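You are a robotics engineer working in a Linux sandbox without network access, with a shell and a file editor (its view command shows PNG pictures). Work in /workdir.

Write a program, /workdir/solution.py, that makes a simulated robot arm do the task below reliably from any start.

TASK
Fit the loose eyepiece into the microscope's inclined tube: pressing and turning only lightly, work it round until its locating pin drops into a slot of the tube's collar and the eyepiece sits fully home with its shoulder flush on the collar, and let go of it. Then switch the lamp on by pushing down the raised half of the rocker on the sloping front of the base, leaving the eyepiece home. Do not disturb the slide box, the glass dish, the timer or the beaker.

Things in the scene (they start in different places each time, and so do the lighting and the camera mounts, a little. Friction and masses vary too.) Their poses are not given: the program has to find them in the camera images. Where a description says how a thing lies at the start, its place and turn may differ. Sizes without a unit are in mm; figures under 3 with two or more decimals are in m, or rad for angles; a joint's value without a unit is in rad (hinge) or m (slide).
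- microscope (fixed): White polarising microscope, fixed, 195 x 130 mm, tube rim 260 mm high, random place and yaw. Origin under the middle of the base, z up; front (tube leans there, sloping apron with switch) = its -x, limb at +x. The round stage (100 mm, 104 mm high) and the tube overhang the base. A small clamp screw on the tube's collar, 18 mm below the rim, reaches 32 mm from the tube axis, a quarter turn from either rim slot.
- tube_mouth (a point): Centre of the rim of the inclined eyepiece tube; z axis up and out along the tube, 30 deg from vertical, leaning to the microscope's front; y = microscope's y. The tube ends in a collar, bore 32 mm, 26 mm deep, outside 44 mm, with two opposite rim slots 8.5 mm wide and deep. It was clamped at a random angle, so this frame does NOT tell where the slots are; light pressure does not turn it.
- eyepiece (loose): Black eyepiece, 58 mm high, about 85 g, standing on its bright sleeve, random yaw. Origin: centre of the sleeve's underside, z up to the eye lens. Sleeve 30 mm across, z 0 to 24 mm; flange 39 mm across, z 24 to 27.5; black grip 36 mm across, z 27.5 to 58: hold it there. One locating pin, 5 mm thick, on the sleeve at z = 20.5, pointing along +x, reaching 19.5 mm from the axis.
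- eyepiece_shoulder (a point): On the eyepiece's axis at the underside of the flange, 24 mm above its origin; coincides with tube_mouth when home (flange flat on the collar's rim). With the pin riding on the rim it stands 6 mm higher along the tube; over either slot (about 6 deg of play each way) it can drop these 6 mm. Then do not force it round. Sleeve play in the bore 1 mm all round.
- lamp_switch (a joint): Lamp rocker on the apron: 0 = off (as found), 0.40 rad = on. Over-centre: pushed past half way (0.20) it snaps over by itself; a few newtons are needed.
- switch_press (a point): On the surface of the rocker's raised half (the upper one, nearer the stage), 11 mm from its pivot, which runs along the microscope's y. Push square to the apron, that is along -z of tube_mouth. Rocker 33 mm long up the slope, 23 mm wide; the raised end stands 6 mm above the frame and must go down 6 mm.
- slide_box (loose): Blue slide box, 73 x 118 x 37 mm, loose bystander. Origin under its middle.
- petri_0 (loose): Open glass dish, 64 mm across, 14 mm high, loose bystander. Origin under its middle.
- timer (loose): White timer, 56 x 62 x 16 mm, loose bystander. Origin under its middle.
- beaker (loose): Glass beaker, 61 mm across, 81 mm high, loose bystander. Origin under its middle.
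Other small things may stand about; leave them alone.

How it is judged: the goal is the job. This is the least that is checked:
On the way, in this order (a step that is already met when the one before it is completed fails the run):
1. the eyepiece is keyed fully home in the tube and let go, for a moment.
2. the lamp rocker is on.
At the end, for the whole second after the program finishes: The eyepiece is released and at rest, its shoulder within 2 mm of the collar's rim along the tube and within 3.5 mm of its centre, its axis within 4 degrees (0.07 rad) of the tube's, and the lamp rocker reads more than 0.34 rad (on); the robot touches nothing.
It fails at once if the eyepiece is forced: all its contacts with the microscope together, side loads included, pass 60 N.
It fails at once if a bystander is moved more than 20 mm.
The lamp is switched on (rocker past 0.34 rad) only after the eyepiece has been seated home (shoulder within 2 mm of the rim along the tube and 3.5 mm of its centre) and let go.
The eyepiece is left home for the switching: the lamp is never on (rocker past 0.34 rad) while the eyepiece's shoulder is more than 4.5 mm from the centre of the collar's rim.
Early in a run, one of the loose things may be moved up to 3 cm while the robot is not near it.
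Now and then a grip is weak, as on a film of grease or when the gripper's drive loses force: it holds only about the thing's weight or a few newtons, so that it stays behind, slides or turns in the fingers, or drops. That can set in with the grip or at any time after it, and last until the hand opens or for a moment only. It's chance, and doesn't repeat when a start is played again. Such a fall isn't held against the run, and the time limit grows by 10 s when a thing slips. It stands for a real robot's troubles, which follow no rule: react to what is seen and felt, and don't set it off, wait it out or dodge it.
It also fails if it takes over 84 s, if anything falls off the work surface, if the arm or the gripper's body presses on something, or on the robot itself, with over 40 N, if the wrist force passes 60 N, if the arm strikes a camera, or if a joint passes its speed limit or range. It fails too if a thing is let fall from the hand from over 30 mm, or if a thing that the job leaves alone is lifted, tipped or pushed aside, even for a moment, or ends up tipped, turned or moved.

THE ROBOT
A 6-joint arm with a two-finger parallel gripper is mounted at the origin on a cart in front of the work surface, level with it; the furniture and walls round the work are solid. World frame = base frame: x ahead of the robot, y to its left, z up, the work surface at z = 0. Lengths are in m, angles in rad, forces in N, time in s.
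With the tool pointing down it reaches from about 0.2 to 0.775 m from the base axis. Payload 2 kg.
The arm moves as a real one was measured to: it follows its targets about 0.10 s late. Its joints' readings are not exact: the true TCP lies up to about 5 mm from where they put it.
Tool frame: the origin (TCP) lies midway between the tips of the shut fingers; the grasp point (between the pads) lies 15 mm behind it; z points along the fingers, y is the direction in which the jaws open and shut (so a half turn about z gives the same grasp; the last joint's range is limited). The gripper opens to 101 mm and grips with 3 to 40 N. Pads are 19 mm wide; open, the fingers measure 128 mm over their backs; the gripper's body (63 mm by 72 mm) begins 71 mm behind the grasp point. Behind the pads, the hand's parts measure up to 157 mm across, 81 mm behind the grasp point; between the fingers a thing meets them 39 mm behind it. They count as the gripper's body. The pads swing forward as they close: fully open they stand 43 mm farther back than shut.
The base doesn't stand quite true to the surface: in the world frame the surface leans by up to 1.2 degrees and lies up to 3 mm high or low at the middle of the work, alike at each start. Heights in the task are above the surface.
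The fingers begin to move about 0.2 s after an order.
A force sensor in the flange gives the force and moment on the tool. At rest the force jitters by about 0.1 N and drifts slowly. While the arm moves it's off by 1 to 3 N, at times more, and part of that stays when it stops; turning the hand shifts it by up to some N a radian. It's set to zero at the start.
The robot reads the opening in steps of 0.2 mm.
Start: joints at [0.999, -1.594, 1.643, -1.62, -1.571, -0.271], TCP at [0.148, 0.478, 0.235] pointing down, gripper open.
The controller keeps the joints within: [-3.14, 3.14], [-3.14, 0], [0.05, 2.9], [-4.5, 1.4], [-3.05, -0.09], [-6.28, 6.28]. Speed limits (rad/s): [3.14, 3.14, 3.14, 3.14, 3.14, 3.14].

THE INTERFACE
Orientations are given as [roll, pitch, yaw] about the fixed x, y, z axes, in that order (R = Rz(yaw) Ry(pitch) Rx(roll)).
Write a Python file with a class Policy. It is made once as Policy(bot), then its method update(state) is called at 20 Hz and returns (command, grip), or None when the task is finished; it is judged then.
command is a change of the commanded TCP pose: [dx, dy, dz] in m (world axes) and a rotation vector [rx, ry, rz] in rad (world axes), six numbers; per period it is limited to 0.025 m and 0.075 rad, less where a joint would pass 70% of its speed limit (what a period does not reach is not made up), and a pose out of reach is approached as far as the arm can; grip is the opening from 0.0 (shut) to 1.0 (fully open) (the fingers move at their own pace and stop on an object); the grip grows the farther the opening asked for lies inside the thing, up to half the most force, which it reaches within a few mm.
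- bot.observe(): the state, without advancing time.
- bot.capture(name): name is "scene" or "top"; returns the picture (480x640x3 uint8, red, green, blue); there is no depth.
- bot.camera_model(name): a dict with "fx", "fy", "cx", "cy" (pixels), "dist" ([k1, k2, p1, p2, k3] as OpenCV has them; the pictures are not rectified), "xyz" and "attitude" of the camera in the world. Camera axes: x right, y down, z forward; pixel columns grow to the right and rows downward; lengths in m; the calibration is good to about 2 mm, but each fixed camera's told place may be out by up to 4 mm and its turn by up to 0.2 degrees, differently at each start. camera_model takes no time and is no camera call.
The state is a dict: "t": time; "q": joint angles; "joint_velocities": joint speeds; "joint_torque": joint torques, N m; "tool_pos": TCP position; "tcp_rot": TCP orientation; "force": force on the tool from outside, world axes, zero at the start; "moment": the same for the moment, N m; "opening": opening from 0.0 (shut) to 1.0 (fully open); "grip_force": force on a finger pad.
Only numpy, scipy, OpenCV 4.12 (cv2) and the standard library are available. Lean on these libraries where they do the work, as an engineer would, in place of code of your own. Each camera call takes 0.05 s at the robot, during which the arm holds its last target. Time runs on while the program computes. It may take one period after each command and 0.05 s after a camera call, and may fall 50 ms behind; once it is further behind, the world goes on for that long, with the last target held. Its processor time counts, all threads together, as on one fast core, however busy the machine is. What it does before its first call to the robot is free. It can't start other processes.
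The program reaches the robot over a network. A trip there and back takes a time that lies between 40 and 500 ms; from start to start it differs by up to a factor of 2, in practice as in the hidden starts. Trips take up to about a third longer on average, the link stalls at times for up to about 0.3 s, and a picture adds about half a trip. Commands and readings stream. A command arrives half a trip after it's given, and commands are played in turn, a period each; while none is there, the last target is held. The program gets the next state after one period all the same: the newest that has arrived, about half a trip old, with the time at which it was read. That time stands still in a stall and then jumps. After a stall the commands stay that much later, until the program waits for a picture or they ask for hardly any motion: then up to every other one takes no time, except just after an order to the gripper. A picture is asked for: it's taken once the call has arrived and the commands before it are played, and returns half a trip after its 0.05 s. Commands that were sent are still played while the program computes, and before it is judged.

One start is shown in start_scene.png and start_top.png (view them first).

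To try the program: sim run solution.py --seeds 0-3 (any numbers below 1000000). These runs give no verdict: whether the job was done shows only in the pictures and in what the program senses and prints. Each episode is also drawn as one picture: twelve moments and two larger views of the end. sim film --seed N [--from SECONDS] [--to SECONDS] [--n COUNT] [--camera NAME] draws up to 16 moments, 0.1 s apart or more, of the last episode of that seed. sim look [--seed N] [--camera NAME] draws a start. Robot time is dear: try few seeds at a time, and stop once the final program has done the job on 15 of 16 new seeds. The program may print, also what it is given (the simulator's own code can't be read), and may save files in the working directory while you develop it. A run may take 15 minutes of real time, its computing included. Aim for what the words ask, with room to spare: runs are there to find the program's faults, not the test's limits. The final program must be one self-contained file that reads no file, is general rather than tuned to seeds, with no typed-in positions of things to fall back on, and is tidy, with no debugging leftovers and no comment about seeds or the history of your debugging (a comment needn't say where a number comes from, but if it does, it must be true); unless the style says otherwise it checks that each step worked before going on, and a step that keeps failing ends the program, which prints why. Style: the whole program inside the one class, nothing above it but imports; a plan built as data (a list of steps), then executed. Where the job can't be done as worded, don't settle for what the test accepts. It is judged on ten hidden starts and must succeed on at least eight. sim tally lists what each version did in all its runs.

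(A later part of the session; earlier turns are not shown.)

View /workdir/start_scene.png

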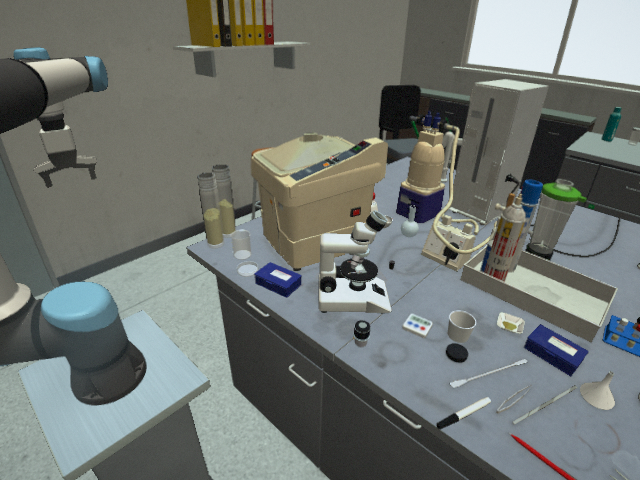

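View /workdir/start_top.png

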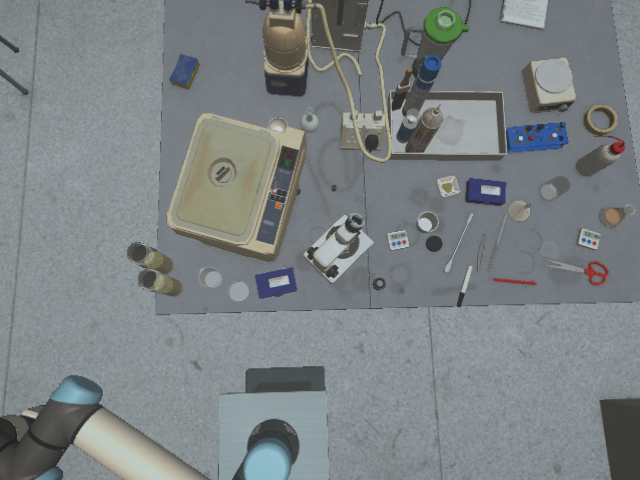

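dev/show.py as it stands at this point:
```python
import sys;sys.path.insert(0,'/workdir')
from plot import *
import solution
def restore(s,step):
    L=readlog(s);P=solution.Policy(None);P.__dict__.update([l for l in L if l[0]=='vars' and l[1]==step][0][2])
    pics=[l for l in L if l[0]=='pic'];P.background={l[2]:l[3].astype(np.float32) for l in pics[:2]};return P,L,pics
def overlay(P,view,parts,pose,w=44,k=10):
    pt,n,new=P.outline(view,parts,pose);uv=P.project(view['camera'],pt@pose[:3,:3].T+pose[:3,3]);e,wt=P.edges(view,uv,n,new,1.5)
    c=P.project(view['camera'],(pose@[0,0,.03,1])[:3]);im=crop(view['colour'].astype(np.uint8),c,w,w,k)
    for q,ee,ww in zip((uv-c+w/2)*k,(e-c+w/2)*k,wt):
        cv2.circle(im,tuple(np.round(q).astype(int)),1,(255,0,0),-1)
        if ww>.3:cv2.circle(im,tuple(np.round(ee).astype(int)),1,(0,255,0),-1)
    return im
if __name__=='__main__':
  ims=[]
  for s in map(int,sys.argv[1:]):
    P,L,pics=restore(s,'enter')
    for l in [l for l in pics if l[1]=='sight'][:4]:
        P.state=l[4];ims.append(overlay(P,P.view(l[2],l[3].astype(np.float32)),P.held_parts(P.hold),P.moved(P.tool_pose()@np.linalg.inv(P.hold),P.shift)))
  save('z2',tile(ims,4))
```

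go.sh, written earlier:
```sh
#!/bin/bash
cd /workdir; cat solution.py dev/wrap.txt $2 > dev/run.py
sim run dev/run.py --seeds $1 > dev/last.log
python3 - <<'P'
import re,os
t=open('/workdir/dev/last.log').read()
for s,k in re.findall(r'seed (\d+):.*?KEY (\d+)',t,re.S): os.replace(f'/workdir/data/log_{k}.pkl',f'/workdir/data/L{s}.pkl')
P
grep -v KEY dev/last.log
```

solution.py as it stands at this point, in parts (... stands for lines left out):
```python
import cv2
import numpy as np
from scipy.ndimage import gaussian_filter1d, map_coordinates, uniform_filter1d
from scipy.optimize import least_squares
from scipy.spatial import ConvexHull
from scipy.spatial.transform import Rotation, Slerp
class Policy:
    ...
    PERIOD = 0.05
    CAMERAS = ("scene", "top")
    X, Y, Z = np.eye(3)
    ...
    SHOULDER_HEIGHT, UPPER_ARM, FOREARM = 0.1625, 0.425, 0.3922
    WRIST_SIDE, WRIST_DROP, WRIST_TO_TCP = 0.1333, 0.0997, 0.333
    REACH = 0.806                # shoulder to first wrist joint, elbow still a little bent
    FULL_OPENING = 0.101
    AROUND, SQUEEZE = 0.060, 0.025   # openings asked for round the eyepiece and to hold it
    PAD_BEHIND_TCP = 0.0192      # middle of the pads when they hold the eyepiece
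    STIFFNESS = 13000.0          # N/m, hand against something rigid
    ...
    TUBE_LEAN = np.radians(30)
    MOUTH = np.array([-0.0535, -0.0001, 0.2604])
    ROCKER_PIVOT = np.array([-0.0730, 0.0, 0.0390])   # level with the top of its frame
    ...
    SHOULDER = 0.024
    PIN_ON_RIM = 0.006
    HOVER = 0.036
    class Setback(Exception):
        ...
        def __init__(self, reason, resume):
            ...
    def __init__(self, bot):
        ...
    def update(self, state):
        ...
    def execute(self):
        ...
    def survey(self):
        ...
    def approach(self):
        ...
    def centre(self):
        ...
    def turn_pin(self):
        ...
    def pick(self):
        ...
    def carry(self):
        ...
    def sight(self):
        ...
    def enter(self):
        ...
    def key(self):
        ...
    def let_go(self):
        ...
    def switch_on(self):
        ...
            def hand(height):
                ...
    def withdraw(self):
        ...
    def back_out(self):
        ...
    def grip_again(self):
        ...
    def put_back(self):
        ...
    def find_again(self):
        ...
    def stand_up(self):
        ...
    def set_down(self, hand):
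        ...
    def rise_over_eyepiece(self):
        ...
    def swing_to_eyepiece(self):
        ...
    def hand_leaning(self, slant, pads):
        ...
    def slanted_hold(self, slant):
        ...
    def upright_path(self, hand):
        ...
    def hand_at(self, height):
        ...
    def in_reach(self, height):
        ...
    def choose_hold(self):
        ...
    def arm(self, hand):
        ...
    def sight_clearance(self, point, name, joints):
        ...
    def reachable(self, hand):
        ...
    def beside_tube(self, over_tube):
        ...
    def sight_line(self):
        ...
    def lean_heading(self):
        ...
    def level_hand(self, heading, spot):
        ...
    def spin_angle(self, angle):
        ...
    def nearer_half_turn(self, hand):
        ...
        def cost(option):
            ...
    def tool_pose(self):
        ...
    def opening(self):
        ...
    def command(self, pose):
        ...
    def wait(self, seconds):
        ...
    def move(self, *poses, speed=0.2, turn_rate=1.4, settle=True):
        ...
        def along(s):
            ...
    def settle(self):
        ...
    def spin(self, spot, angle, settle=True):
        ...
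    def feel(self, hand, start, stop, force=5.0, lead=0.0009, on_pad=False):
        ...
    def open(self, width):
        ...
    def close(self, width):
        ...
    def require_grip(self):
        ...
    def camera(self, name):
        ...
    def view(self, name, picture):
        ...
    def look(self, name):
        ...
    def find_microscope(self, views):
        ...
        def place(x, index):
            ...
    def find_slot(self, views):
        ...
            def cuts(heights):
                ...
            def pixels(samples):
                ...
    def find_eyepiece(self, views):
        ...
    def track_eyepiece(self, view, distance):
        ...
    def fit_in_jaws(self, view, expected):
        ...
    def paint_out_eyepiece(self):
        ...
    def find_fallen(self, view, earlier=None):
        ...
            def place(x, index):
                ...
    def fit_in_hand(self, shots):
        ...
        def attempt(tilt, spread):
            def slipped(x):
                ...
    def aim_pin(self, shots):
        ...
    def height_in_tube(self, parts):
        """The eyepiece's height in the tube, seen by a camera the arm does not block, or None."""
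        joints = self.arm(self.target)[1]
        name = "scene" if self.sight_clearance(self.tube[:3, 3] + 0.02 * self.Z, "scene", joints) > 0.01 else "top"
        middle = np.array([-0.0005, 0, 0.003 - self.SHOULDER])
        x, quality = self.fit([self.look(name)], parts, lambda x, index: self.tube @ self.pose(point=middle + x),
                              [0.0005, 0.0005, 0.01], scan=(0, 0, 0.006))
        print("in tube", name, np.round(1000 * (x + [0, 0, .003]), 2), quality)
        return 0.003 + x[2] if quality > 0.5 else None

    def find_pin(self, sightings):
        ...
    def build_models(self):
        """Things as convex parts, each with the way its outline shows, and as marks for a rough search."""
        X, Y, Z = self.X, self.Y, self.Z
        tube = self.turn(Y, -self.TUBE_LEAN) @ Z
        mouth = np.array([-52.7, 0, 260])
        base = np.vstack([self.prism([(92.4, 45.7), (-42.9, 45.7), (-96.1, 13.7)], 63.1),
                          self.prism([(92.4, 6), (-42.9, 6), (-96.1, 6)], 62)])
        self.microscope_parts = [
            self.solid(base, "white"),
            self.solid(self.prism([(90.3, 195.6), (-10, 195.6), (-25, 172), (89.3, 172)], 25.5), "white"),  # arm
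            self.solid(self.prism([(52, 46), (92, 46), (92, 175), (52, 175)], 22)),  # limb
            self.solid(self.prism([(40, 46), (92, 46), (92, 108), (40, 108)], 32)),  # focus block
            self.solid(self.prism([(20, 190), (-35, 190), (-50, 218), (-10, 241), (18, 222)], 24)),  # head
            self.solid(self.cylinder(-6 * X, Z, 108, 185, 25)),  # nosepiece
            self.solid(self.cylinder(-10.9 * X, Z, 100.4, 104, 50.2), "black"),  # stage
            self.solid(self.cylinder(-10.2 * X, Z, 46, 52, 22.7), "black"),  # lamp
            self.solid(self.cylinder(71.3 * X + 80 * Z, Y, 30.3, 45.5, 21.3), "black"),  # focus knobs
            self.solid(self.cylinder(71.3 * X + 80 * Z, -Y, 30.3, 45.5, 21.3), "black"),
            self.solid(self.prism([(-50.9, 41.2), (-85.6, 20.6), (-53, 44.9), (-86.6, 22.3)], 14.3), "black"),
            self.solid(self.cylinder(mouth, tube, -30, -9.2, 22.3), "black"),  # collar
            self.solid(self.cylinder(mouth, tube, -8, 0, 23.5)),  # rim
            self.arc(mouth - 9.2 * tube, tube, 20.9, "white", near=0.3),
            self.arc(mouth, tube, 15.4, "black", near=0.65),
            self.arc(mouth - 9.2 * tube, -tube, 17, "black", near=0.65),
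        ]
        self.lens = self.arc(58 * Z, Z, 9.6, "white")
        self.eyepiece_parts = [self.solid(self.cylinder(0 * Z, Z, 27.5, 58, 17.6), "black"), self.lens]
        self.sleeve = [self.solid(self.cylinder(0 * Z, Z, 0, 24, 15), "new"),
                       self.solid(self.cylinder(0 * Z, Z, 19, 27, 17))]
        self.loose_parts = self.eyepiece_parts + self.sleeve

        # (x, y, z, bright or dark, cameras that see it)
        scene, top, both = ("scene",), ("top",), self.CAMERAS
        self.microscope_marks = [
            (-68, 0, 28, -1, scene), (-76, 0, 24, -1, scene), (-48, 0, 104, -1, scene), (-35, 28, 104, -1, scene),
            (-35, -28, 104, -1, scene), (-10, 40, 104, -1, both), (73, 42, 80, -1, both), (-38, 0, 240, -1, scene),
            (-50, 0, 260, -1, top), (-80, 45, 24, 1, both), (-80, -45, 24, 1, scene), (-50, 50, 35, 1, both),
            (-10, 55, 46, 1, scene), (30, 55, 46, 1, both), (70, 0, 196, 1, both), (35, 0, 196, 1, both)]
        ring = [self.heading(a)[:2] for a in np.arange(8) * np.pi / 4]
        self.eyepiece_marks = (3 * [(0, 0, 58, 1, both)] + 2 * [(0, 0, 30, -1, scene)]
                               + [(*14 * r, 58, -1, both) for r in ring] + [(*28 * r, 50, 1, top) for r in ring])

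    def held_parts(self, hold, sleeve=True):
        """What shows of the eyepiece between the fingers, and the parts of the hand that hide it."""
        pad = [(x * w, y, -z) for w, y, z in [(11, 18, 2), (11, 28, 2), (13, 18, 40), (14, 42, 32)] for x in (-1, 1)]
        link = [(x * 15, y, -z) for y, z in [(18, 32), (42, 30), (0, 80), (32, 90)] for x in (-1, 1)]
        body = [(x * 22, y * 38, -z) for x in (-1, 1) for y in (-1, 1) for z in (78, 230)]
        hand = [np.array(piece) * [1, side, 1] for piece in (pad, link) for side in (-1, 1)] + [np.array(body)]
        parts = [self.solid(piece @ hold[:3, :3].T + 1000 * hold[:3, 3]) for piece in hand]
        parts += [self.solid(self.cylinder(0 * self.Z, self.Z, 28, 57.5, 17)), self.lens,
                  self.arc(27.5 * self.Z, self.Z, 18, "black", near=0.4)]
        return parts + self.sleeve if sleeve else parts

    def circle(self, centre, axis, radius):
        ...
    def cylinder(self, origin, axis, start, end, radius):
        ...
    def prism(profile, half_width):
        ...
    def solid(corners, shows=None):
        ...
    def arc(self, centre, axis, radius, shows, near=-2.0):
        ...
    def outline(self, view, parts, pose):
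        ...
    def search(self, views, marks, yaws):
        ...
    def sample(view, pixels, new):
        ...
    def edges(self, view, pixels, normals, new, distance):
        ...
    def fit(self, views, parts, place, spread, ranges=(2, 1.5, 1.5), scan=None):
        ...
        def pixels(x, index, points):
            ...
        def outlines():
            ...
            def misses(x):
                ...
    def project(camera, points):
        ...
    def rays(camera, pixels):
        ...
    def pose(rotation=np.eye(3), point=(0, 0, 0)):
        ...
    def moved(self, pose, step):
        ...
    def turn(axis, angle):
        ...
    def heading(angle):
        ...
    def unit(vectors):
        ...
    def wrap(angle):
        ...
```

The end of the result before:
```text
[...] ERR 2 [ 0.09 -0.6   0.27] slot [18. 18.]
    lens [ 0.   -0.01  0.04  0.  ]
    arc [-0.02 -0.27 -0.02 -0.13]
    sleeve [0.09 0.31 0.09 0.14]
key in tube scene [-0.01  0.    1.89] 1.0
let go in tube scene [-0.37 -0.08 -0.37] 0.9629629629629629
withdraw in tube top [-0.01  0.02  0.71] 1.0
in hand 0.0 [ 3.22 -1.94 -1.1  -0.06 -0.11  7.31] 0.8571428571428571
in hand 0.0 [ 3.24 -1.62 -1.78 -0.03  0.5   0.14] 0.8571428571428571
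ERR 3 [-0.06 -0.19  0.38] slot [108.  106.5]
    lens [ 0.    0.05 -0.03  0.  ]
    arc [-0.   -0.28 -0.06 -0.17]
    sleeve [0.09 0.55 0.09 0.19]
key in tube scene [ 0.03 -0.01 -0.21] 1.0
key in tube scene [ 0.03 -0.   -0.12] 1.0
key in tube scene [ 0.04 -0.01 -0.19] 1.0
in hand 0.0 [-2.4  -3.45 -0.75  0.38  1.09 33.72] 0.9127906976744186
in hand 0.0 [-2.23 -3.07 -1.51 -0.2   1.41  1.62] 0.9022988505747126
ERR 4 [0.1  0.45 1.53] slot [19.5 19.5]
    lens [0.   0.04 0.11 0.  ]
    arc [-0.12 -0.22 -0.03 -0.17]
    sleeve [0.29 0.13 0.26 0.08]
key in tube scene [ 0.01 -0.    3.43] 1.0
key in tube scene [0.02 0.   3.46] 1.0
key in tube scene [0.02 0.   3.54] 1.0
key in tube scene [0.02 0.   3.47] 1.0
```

```bash
cd /workdir/dev; python3 - <<'E'
from show import *
ims=[]
for s,steps in ((0,('key','let go')),(2,('key','let go')),(4,('key',))):
    P,L,pics=restore(s,'key');P.tube=P.microscope@P.pose(P.turn(P.Y,-P.TUBE_LEAN),P.MOUTH)
    for l in [pics[0]]+[l for l in pics if l[1] in steps and l[2]=='scene'][:2]:
        cam=P.cameras['scene'];c=P.project(cam,(P.tube@[0,0,.008,1])[:3]);im=crop(l[3],c,40,40,15)
        for z,r in((0,.022),(.0035,.018),(.034,.0096)):
            q=P.project(cam,P.circle(P.Z*z,P.Z,r)@P.tube[:3,:3].T+P.tube[:3,3])
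            for u in (q-c+20)*15:cv2.circle(im,tuple(np.round(u).astype(int)),2,(255,0,0),-1)
        ims.append(im)
save('z2',tile(ims,3))
E
```

View /workdir/pics/z2.png

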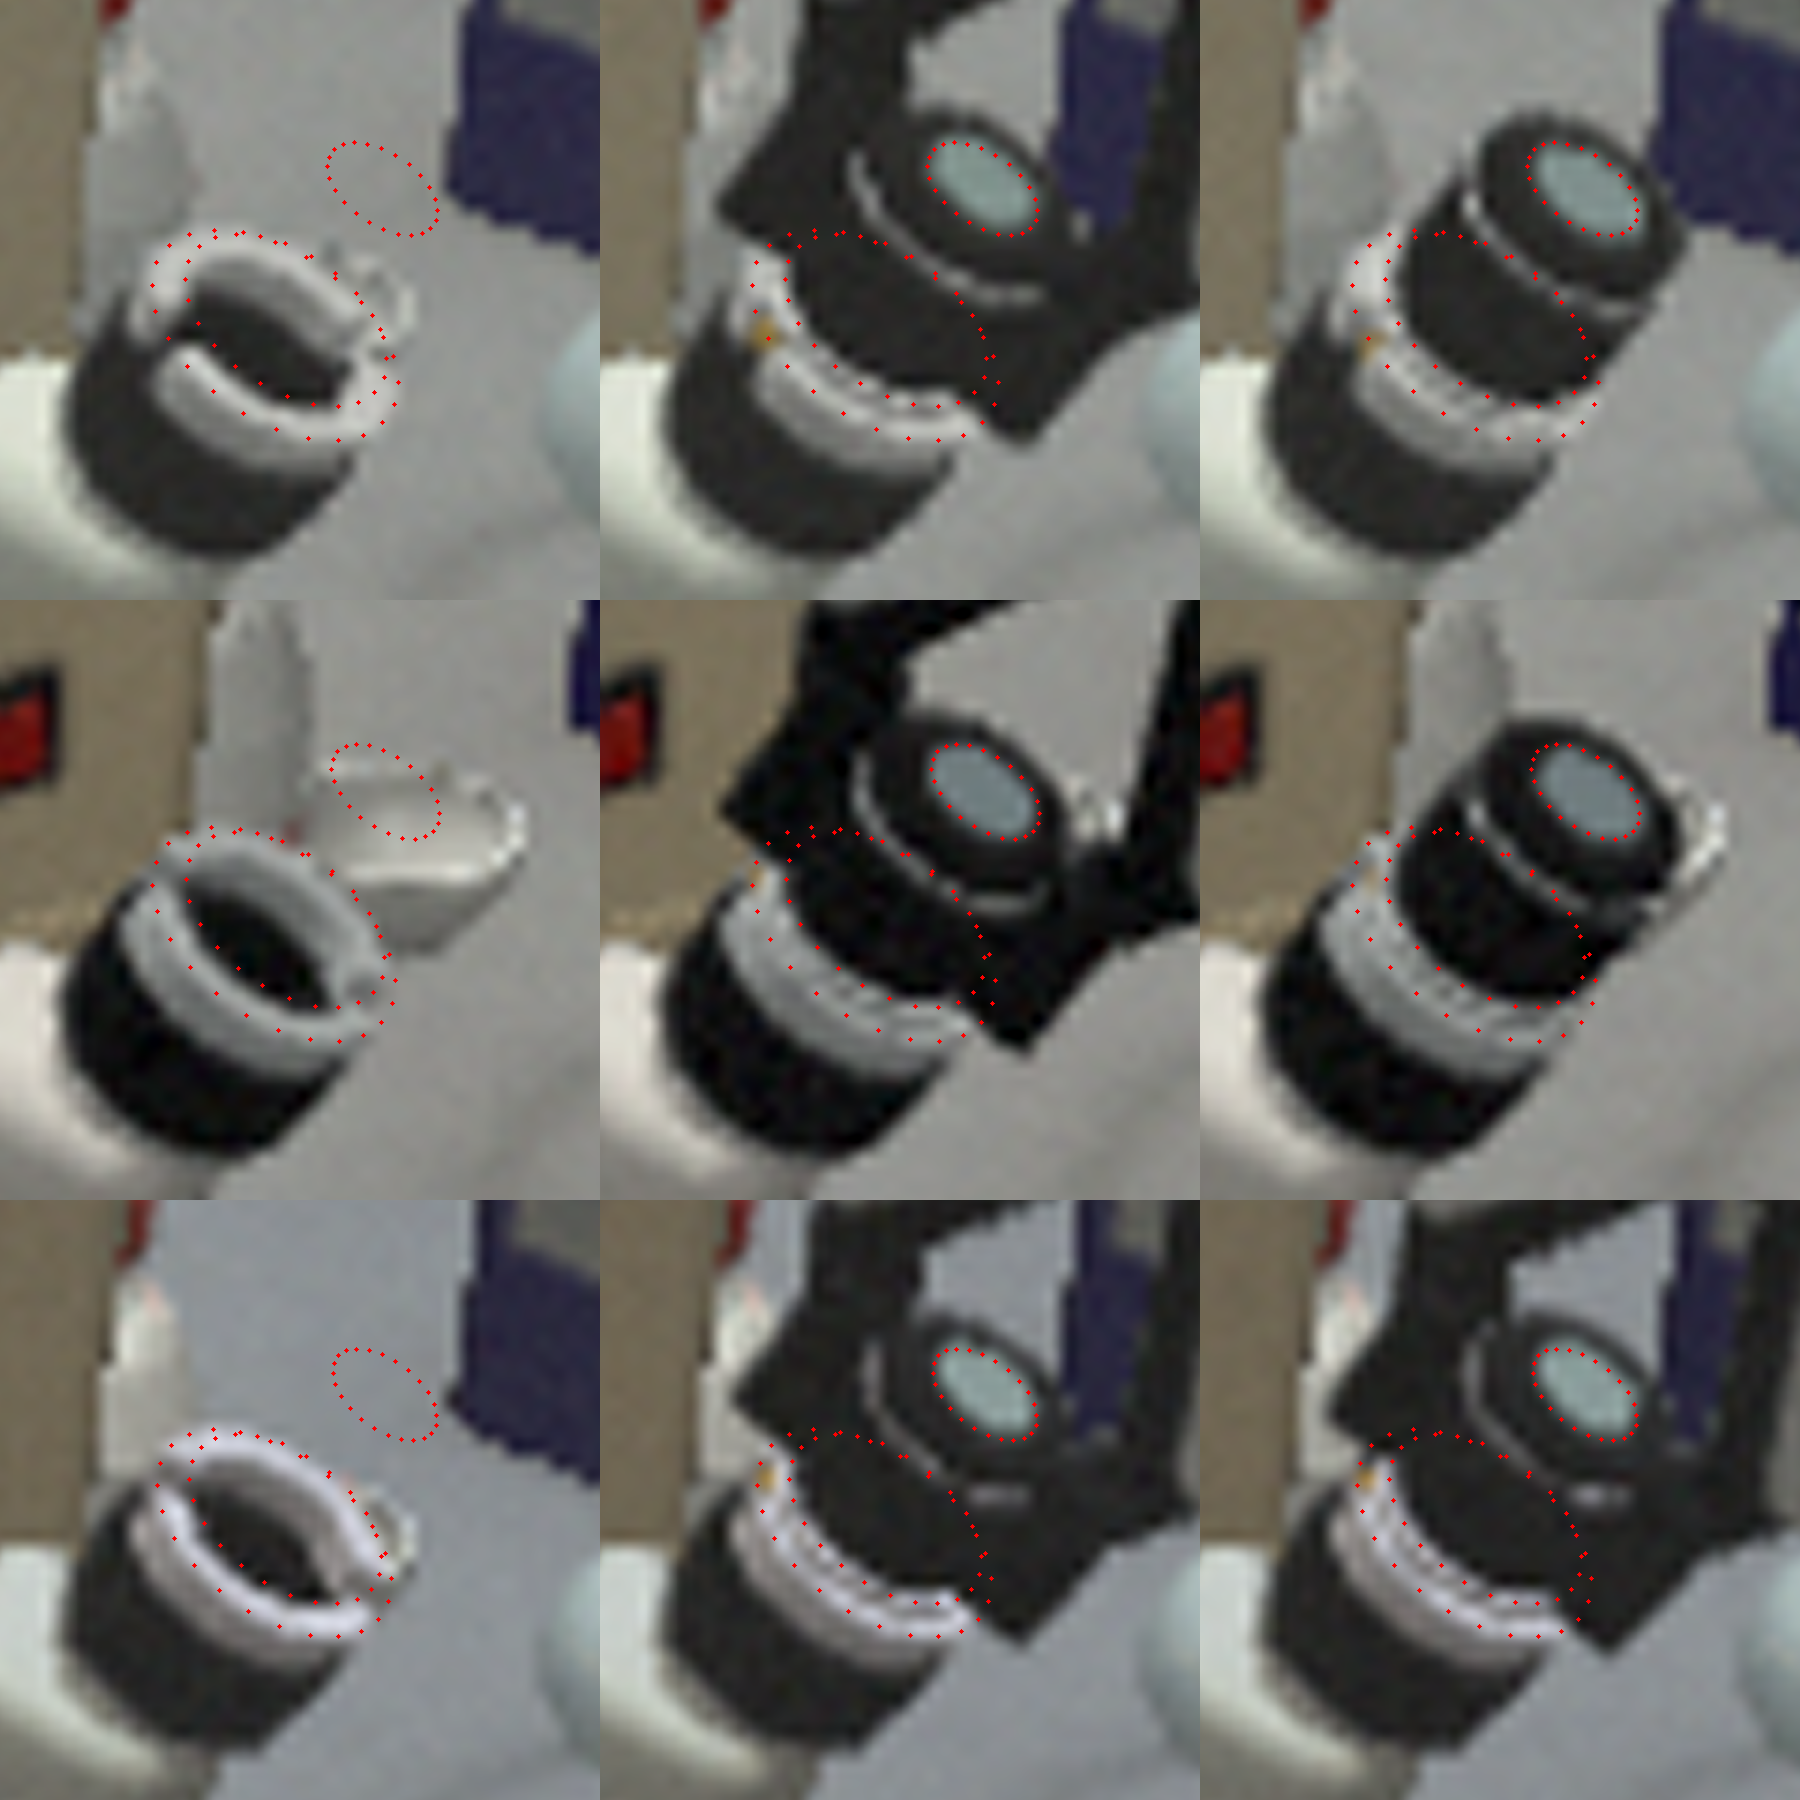

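```bash
cd /workdir; python3 - <<'E'
t=open('solution.py').read()
def sub(a,b):
    global t
    assert a in t,a
    t=t.replace(a,b)
sub('''parts, lambda x, index: self.tube @ self.pose(point=middle + x),
''','''parts,
                              lambda x, index: self.tube @ self.pose(self.turn(self.Z, self.twist), middle + x),
''')
sub("Z, 0, 24, 15), \"new\")","Z, 0.5, 24, 14.6), \"new\")")
sub("self.arc(27.5 * self.Z, self.Z, 18,","self.arc(27.8 * self.Z, self.Z, 17.9,")
sub("self.cylinder(0 * self.Z, self.Z, 28, 57.5, 17)","self.cylinder(0 * self.Z, self.Z, 28.3, 57.5, 17)")
open('solution.py','w').write(t)
E
cd dev; python3 res.py | grep -v '^    '; cd ..; dev/go.sh 5-8 | grep -v -E '^    (microscope|eyepiece|track|pin score|jaws)'
```

```text
in hand 0.0 [-0.76 -5.77 -0.32  1.47  3.25 34.36] 0.8488372093023255
in hand 0.0 [-0.59 -6.46  1.13  0.23  0.61  0.45] 0.8662790697674418
ERR 0 [-0.13 -0.09  0.39] slot [54.  52.5]
key in tube scene [0.96 0.02 1.1 ] 0.972972972972973
let go in tube scene [-0.62 -0.05  0.03] 0.9259259259259259
withdraw in tube top [-0.03  0.02 -0.52] 0.9868421052631579
in hand 0.0 [ 4.88 -2.89 -1.37 -1.13  0.16 -1.71] 0.8426966292134831
in hand 0.0 [ 4.77 -1.89 -4.08 -0.07  2.94  0.02] 0.8361581920903954
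ERR 1 [-0.5   0.44  0.17] slot [148.5 144. ]
key in tube scene [ 0.08 -0.04 -0.22] 0.9642857142857143
let go in tube scene [-0.8   0.12 -0.05] 0.8611111111111112
withdraw in tube top [-0.08  0.48  0.84] 1.0
in hand 0.0 [-0.25 -0.99 -0.78  0.17 -0.84 -5.54] 0.8816568047337278
in hand 0.0 [-0.38 -0.65 -1.28  0.13 -0.18 -0.2 ] 0.8875739644970414
ERR 2 [ 0.08 -0.76 -0.27] slot [18. 18.]
key in tube scene [ 1.11 -0.   -0.38] 1.0
let go in tube scene [-0.33 -0.08 -0.37] 0.9506172839506173
withdraw in tube top [-0.02  0.05  0.69] 0.972972972972973
in hand 0.0 [ 3.05 -1.91 -1.27 -0.34 -0.34 -0.48] 0.8876404494382022
in hand 0.0 [ 3.06 -1.59 -1.93 -0.03  0.46  0.08] 0.8820224719101124
ERR 3 [-0.04 -0.04  0.15] slot [108.  106.5]
key in tube scene [ 1.13 -0.08 -0.32] 1.0
key in tube scene [ 0.99 -0.09 -0.43] 1.0
key in tube scene [ 0.92 -0.09 -0.39] 1.0
in hand 0.0 [-2.36 -3.23 -1.03 -0.32  0.51 13.45] 0.9112426035502958
in hand 0.0 [-2.29 -2.62 -2.17 -0.39  1.62  0.52] 0.9112426035502958
ERR 4 [0.18 0.29 0.94] slot [19.5 19.5]
key in tube scene [ 0.93 -0.    1.2 ] 1.0
key in tube scene [ 0.84 -0.    1.28] 1.0
key in tube scene [ 0.96 -0.    0.73] 1.0
key in tube scene [1.11 0.   1.07] 1.0
seed 5: ran (39.58 s, 0.91 s of it while the program computed)
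  peaks (forces smoothed over 0.04 s; joint_speed as a share of its limit): {'wrist_N': 13.99, 'joint_speed': 0.52}
  printed:
    hold [ 5.         88.34529546 88.34529546 18.32938041] -0.006060839525880879 0.044884934232804916
    in hand 0.0 [ 0.43 -1.7  -0.8  -0.51  0.28  4.35] 0.9235294117647059
    in hand 0.0 [ 0.48 -1.26 -1.7  -0.27  1.29  0.24] 0.9230769230769231
    enter [0. 0.] 0.02081326213696998 False
    in tube scene [ 0.53 -0.03  0.42] 1.0
    key 0.0 0.0005365918331947509 True 0.0004245506129346797
    in tube scene [-0.07 -0.05  0.16] 1.0
    switch 0.0052511109180497055 -0.0011134857715207871 0.00043111737642654565
    in tube top [-0.11  0.25  0.09] 1.0
    38.0 s: eyepiece home, lamp on
    survey@0.0 approach@4.7 centre@6.3 turn pin@10.5 pick@12.2 carry@14.8 sight@17.1 enter@19.0 key@23.8 let go@26.6 switch on@27.7 withdraw@36.6 withdraw@38.0
seed 6: ran (40.62 s, 0.65 s of it while the program computed)
  peaks (forces smoothed over 0.04 s; joint_speed as a share of its limit): {'wrist_N': 15.69, 'joint_speed': 0.52}
  printed:
    hold [ 0.         83.27201685 83.27201685  7.59855164] -0.035976501744929834 0.044348733381169986
    in hand 0.0 [ 2.4   1.32  1.26  0.09  3.85 -0.35] 0.7888888888888889
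    in hand 0.0 [ 2.95 -0.11  3.99  0.02  0.69 -0.04] 0.7944444444444444
    pin off by -0.22798314739120407
    enter [0. 0.] 0.02089787579863979 False
    in tube scene [ 0.63 -0.06  0.11] 1.0
    key 0.0 -8.196412894576044e-06 True 0.00010718989353590471
    in tube scene [-0.68  0.02  0.09] 0.9886363636363636
    switch 0.006195945401830613 1.642596858064391e-05 0.0015536971384549883
    in tube top [-0.01 -0.19 -0.3 ] 0.9605263157894737
    39.1 s: eyepiece home, lamp on
    survey@0.0 approach@4.6 centre@6.1 turn pin@10.1 pick@13.3 carry@16.3 sight@19.1 enter@21.1 key@25.6 let go@28.5 switch on@29.6 withdraw@37.8 withdraw@39.1
seed 7: ran (57.42 s, 0.93 s of it while the program computed)
  peaks (forces smoothed over 0.04 s; joint_speed as a share of its limit): {'wrist_N': 14.06, 'joint_speed': 0.54}
  printed:
    hold [ 0.         92.24467503 92.24467503 16.21966332] -0.0070432170852686715 0.04472374471586382
    19.7 s, pick: the eyepiece slipped out of the fingers
    in hand 0.0 [ 0.44 -4.37 -0.83 -0.08  1.08  9.11] 0.8705882352941177
    in hand 0.0 [ 0.59 -4.78 -0.2  -0.08  0.28  0.25] 0.8705882352941177
    pin off by 0.2446750278851416
    enter [0. 0.] 0.020866294269502355 False
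    in tube scene [ 0.38 -0.02 -0.05] 1.0
    key 0.0 6.345028814755383e-05 True -4.66588256265877e-05
    in tube scene [-0.52 -0.05 -0.26] 0.9733333333333334
    switch 0.006019331910250027 -6.734973252440269e-05 0.0017036672751555347
    in tube top [-0.12  0.31  0.07] 1.0
    55.8 s: eyepiece home, lamp on
    survey@0.0 approach@4.6 centre@6.2 turn pin@10.3 pick@16.5 find again@19.7 approach@22.2 centre@24.0 turn pin@28.1 pick@29.8 carry@32.3 sight@34.4 enter@36.4 key@41.3 let go@44.6 switch on@45.8 withdraw@54.4 withdraw@55.8
seed 8: ran (41.55 s, 0.92 s of it while the program computed)
  peaks (forces smoothed over 0.04 s; joint_speed as a share of its limit): {'wrist_N': 15.22, 'joint_speed': 0.5}
  printed:
    hold [10.         70.37903025 70.37903025 11.21644987] -0.0011103117861722689 0.044562311751337166
    in hand 0.0 [  3.13  -6.14  -0.98  -0.81   2.09 -13.46] 0.7953216374269005
    in hand 0.0 [ 3.18 -6.09 -1.37 -0.08  2.77 -0.06] 0.8070175438596491
    pin off by -0.6209697487522412
    enter [0. 0.] 0.020900586678411267 False
    in tube scene [ 0.82 -0.1  -0.85] 0.9666666666666667
    key 0.0 -0.000589083312005547 True -0.0008496296695539298
    in tube scene [-0.2   0.03 -0.71] 0.8591549295774648
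    switch 0.0037409180726305684 -0.0026314087889870805 -0.000857693524958253
    in tube top [-0.   -0.15  0.05] 1.0
    40.0 s: eyepiece home, lamp on
    survey@0.0 approach@5.1 centre@6.6 turn pin@10.8 pick@12.8 carry@15.4 sight@17.6 enter@19.6 key@25.0 let go@28.6 switch on@29.7 withdraw@38.6 withdraw@40.0
seed 5 drawn, picture: /workdir/pics/film_29_5.png
seed 6 drawn, picture: /workdir/pics/film_29_6.png
seed 7 drawn, picture: /workdir/pics/film_29_7.png
seed 8 drawn, picture: /workdir/pics/film_29_8.png
4 run
```

```bash
cd /workdir; grep -A14 'seed 5:' dev/last.log | grep -E 'pin|track|jaws'; cat > dev/topple.txt <<'E'
    def carry(s):
        if not hasattr(s,'did'):
            s.did=1; rng=np.random.default_rng(int(s.cameras['top']['xyz'][0]*1e3))
            hd=s.lean_heading()+rng.uniform(-1.2,1.2); h=s.heading(hd)
            spot=np.array([.5,-.40,0])+np.r_[rng.uniform(-.02,.02,2),0]
            E=s.pose(s.turn(np.cross(s.Z,h),.62)@s.picked_at[:3,:3],spot+.012*s.Z)
            yield from s.move(s.moved(E@s.hold,.03*s.Z),E@s.hold); s.holding=False
            s.grip=1.0; yield from s.wait(.5)
            yield from s.move(s.moved(s.target,.15*s.Z),settle=False)
            raise s.Setback('toppled','find again')
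        yield from super().carry()
E
dev/go.sh 10-12 dev/topple.txt | grep -v -E '^    (microscope|eyepiece|track|pin score|jaws|in hand|in tube)'
```

```text
    track [ 7.72506362e-04 -8.86137909e-05 -4.89376920e-06] 0.989010989010989
    track [ 1.51858727e-16 -1.27672862e-16 -9.16242136e-22] 0.989010989010989
    pin score 8.577702522277832 196
    pin score 5.8533866139722326e-05 164
seed 10: ran (83.99 s, 0.53 s of it while the program computed)
  peaks (forces smoothed over 0.04 s; joint_speed as a share of its limit): {'wrist_N': 33.1, 'joint_speed': 0.51}
  printed:
    hold [10.         90.65576084 90.65576084 17.94606719] -0.006904416900244126 0.04600239525303802
    22.8 s, carry: toppled
    fallen [ 0.     0.     1.     0.465 -0.482 -0.   ] 0.59
    fallen [ 0.     0.    -1.     0.491 -0.474  0.058] 0.7
    fallen [ 0.986  0.164 -0.029  0.445 -0.482  0.02 ] 0.47
    fallen [ 0.932  0.363 -0.029  0.448 -0.491  0.02 ] 0.57
    fallen [ 0.504  0.863 -0.029  0.47  -0.515  0.02 ] 0.33
    fallen [ 0.183  0.983 -0.029  0.484 -0.518  0.02 ] 0.35
    fallen [-0.511  0.859 -0.029  0.505 -0.514  0.02 ] 0.31
    fallen [-0.903  0.428 -0.029  0.525 -0.497  0.02 ] 0.33
    fallen [-0.96  -0.277 -0.029  0.528 -0.464  0.02 ] 0.76
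    fallen [-0.946 -0.324 -0.029  0.527 -0.462  0.02 ] 0.85
    fallen [-0.604 -0.797 -0.029  0.511 -0.44   0.02 ] 0.39
    fallen [-0.003 -1.    -0.029  0.492 -0.432  0.02 ] 0.33
    fallen [ 0.351 -0.936 -0.029  0.469 -0.439  0.02 ] 0.3
    fallen [ 0.917 -0.398 -0.029  0.45  -0.454  0.02 ] 0.36
    fallen [-0.948 -0.318 -0.029  0.528 -0.462  0.02 ] 0.85
    pin off by 6.655760844368691
    enter [0. 0.] 0.02092320266714393 False
    key 0.0 0.0009390190131501561 True 0.0006350805065860892
    switch 0.004722146898442739 -0.0015636012927712454 0.00023395288706533403
    82.4 s: eyepiece home, lamp on
    survey@0.0 approach@4.4 centre@6.2 turn pin@10.4 pick@13.6 carry@16.4 find again@22.8 stand up@27.3 approach@49.7 centre@51.1 turn pin@55.5 pick@57.1 carry@59.7 sight@62.0 enter@63.9 key@68.6 let go@71.3 switch on@72.3 withdraw@81.2 withdraw@82.4
seed 11: stopped at 94.01 s: out of time (94.01 s, 0.69 s of it while the program computed)
  peaks (forces smoothed over 0.04 s; joint_speed as a share of its limit): {'wrist_N': 26.7, 'joint_speed': 0.51}
  printed:
    hold [ 0.         97.06043044 97.06043044 16.25193271] -0.04313897522776944 0.04347120804455705
    19.5 s, carry: toppled
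    fallen [ 0.     0.     1.     0.422 -0.402 -0.   ] 0.41
    fallen [ 0.    -0.    -1.     0.446 -0.389  0.058] 0.49
    fallen [ 0.987  0.157 -0.029  0.399 -0.398  0.02 ] 0.58
    fallen [ 0.958  0.286 -0.029  0.4   -0.404  0.02 ] 0.55
    fallen [ 0.592  0.806 -0.029  0.419 -0.429  0.02 ] 0.36
    fallen [-0.17   0.985 -0.029  0.446 -0.435  0.02 ] 0.33
    fallen [-0.386  0.922 -0.029  0.453 -0.431  0.02 ] 0.28
    fallen [-0.922  0.387 -0.029  0.481 -0.41   0.02 ] 0.36
    fallen [-0.988 -0.152 -0.029  0.484 -0.385  0.02 ] 0.86
    fallen [-0.976 -0.216 -0.029  0.484 -0.382  0.02 ] 0.8
    fallen [-0.447 -0.894 -0.029  0.459 -0.35   0.02 ] 0.34
    fallen [ 0.119 -0.992 -0.029  0.434 -0.35   0.02 ] 0.39
    fallen [ 0.51  -0.86  -0.029  0.417 -0.359  0.02 ] 0.32
    fallen [ 0.969 -0.246 -0.029  0.401 -0.378  0.02 ] 0.4
    fallen [-0.983 -0.183 -0.029  0.484 -0.384  0.02 ] 0.86
    fallen [-0.984 -0.175 -0.029  0.484 -0.384  0.02 ] 0.87
    67.6 s, turn pin: the pin is not to be seen
seed 12: ran (81.17 s, 1.07 s of it while the program computed)
  peaks (forces smoothed over 0.04 s; joint_speed as a share of its limit): {'wrist_N': 16.82, 'joint_speed': 0.59}
  printed:
    hold [ 0.         91.47847509 91.47847509 13.770034  ] -0.023796760133836026 0.04432803522992054
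    19.2 s, carry: toppled
    fallen [ 0.     0.     1.     0.719 -0.063 -0.   ] 0.26
    fallen [ 0.    -0.    -1.     0.753 -0.037  0.058] 0.43
    fallen [ 0.985  0.172 -0.029  0.709 -0.063  0.02 ] 0.35
    fallen [ 0.783  0.621 -0.029  0.72  -0.062  0.02 ] 0.41
    fallen [ 0.476  0.879 -0.029  0.726 -0.083  0.02 ] 0.31
    fallen [ 0.055  0.998 -0.029  0.753 -0.082  0.02 ] 0.22
    fallen [-0.721  0.692 -0.029  0.777 -0.072  0.02 ] 0.27
    fallen [-0.696  0.717 -0.029  0.776 -0.073  0.02 ] 0.28
    fallen [-0.999 -0.018 -0.029  0.795 -0.045  0.02 ] 0.13
    fallen [-0.912 -0.41  -0.029  0.79  -0.025  0.02 ] 0.19
    fallen [-0.514 -0.857 -0.029  0.789 -0.007  0.02 ] 0.3
    fallen [ 0.027 -0.999 -0.029  0.756 -0.005  0.02 ] 0.19
    fallen [ 0.64  -0.768 -0.029  0.73  -0.023  0.02 ] 0.28
    fallen [ 0.8   -0.599 -0.029  0.72  -0.03   0.02 ] 0.35
    fallen [ 0.     0.     1.     0.404 -0.433 -0.   ] 0.56
    fallen [ 0.    -0.    -1.     0.426 -0.422  0.058] 0.83
    fallen [ 0.963  0.269 -0.029  0.38  -0.435  0.02 ] 0.53
    fallen [ 0.924  0.381 -0.029  0.382 -0.44   0.02 ] 0.59
    fallen [ 0.476  0.879 -0.029  0.405 -0.464  0.02 ] 0.34
    fallen [-0.321  0.947 -0.029  0.432 -0.465  0.02 ] 0.31
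    fallen [-0.559  0.829 -0.029  0.442 -0.46   0.02 ] 0.32
    fallen [-0.91   0.413 -0.029  0.46  -0.445  0.02 ] 0.26
    fallen [-0.951 -0.307 -0.029  0.463 -0.411  0.02 ] 0.78
    fallen [-0.915 -0.402 -0.029  0.461 -0.406  0.02 ] 0.9
    fallen [-0.65  -0.759 -0.029  0.448 -0.389  0.02 ] 0.35
    fallen [ 0.157 -0.987 -0.029  0.419 -0.381  0.02 ] 0.4
    fallen [ 0.386 -0.922 -0.029  0.402 -0.388  0.02 ] 0.31
    fallen [ 0.937 -0.349 -0.029  0.383 -0.405  0.02 ] 0.32
    fallen [-0.916 -0.401 -0.029  0.461 -0.406  0.02 ] 0.9
    enter [0. 0.] 0.020949605181742822 False
    key 0.0 0.0005476562531763708 True 0.0003675167570211784
    switch 0.006376685976300522 -0.00011637366861928299 0.0015686152143622274
    79.6 s: eyepiece home, lamp on
    survey@0.0 approach@4.7 centre@6.2 turn pin@10.3 pick@13.7 carry@16.4 find again@19.2 stand up@22.0 approach@43.9 centre@45.4 turn pin@49.7 pick@53.7 carry@56.0 sight@58.1 enter@60.0 key@65.0 let go@68.2 switch on@69.2 withdraw@78.4 withdraw@79.6
seed 10 drawn, picture: /workdir/pics/film_32_10.png
seed 11 drawn, picture: /workdir/pics/film_32_11.png
seed 12 drawn, picture: /workdir/pics/film_32_12.png
3 run
```

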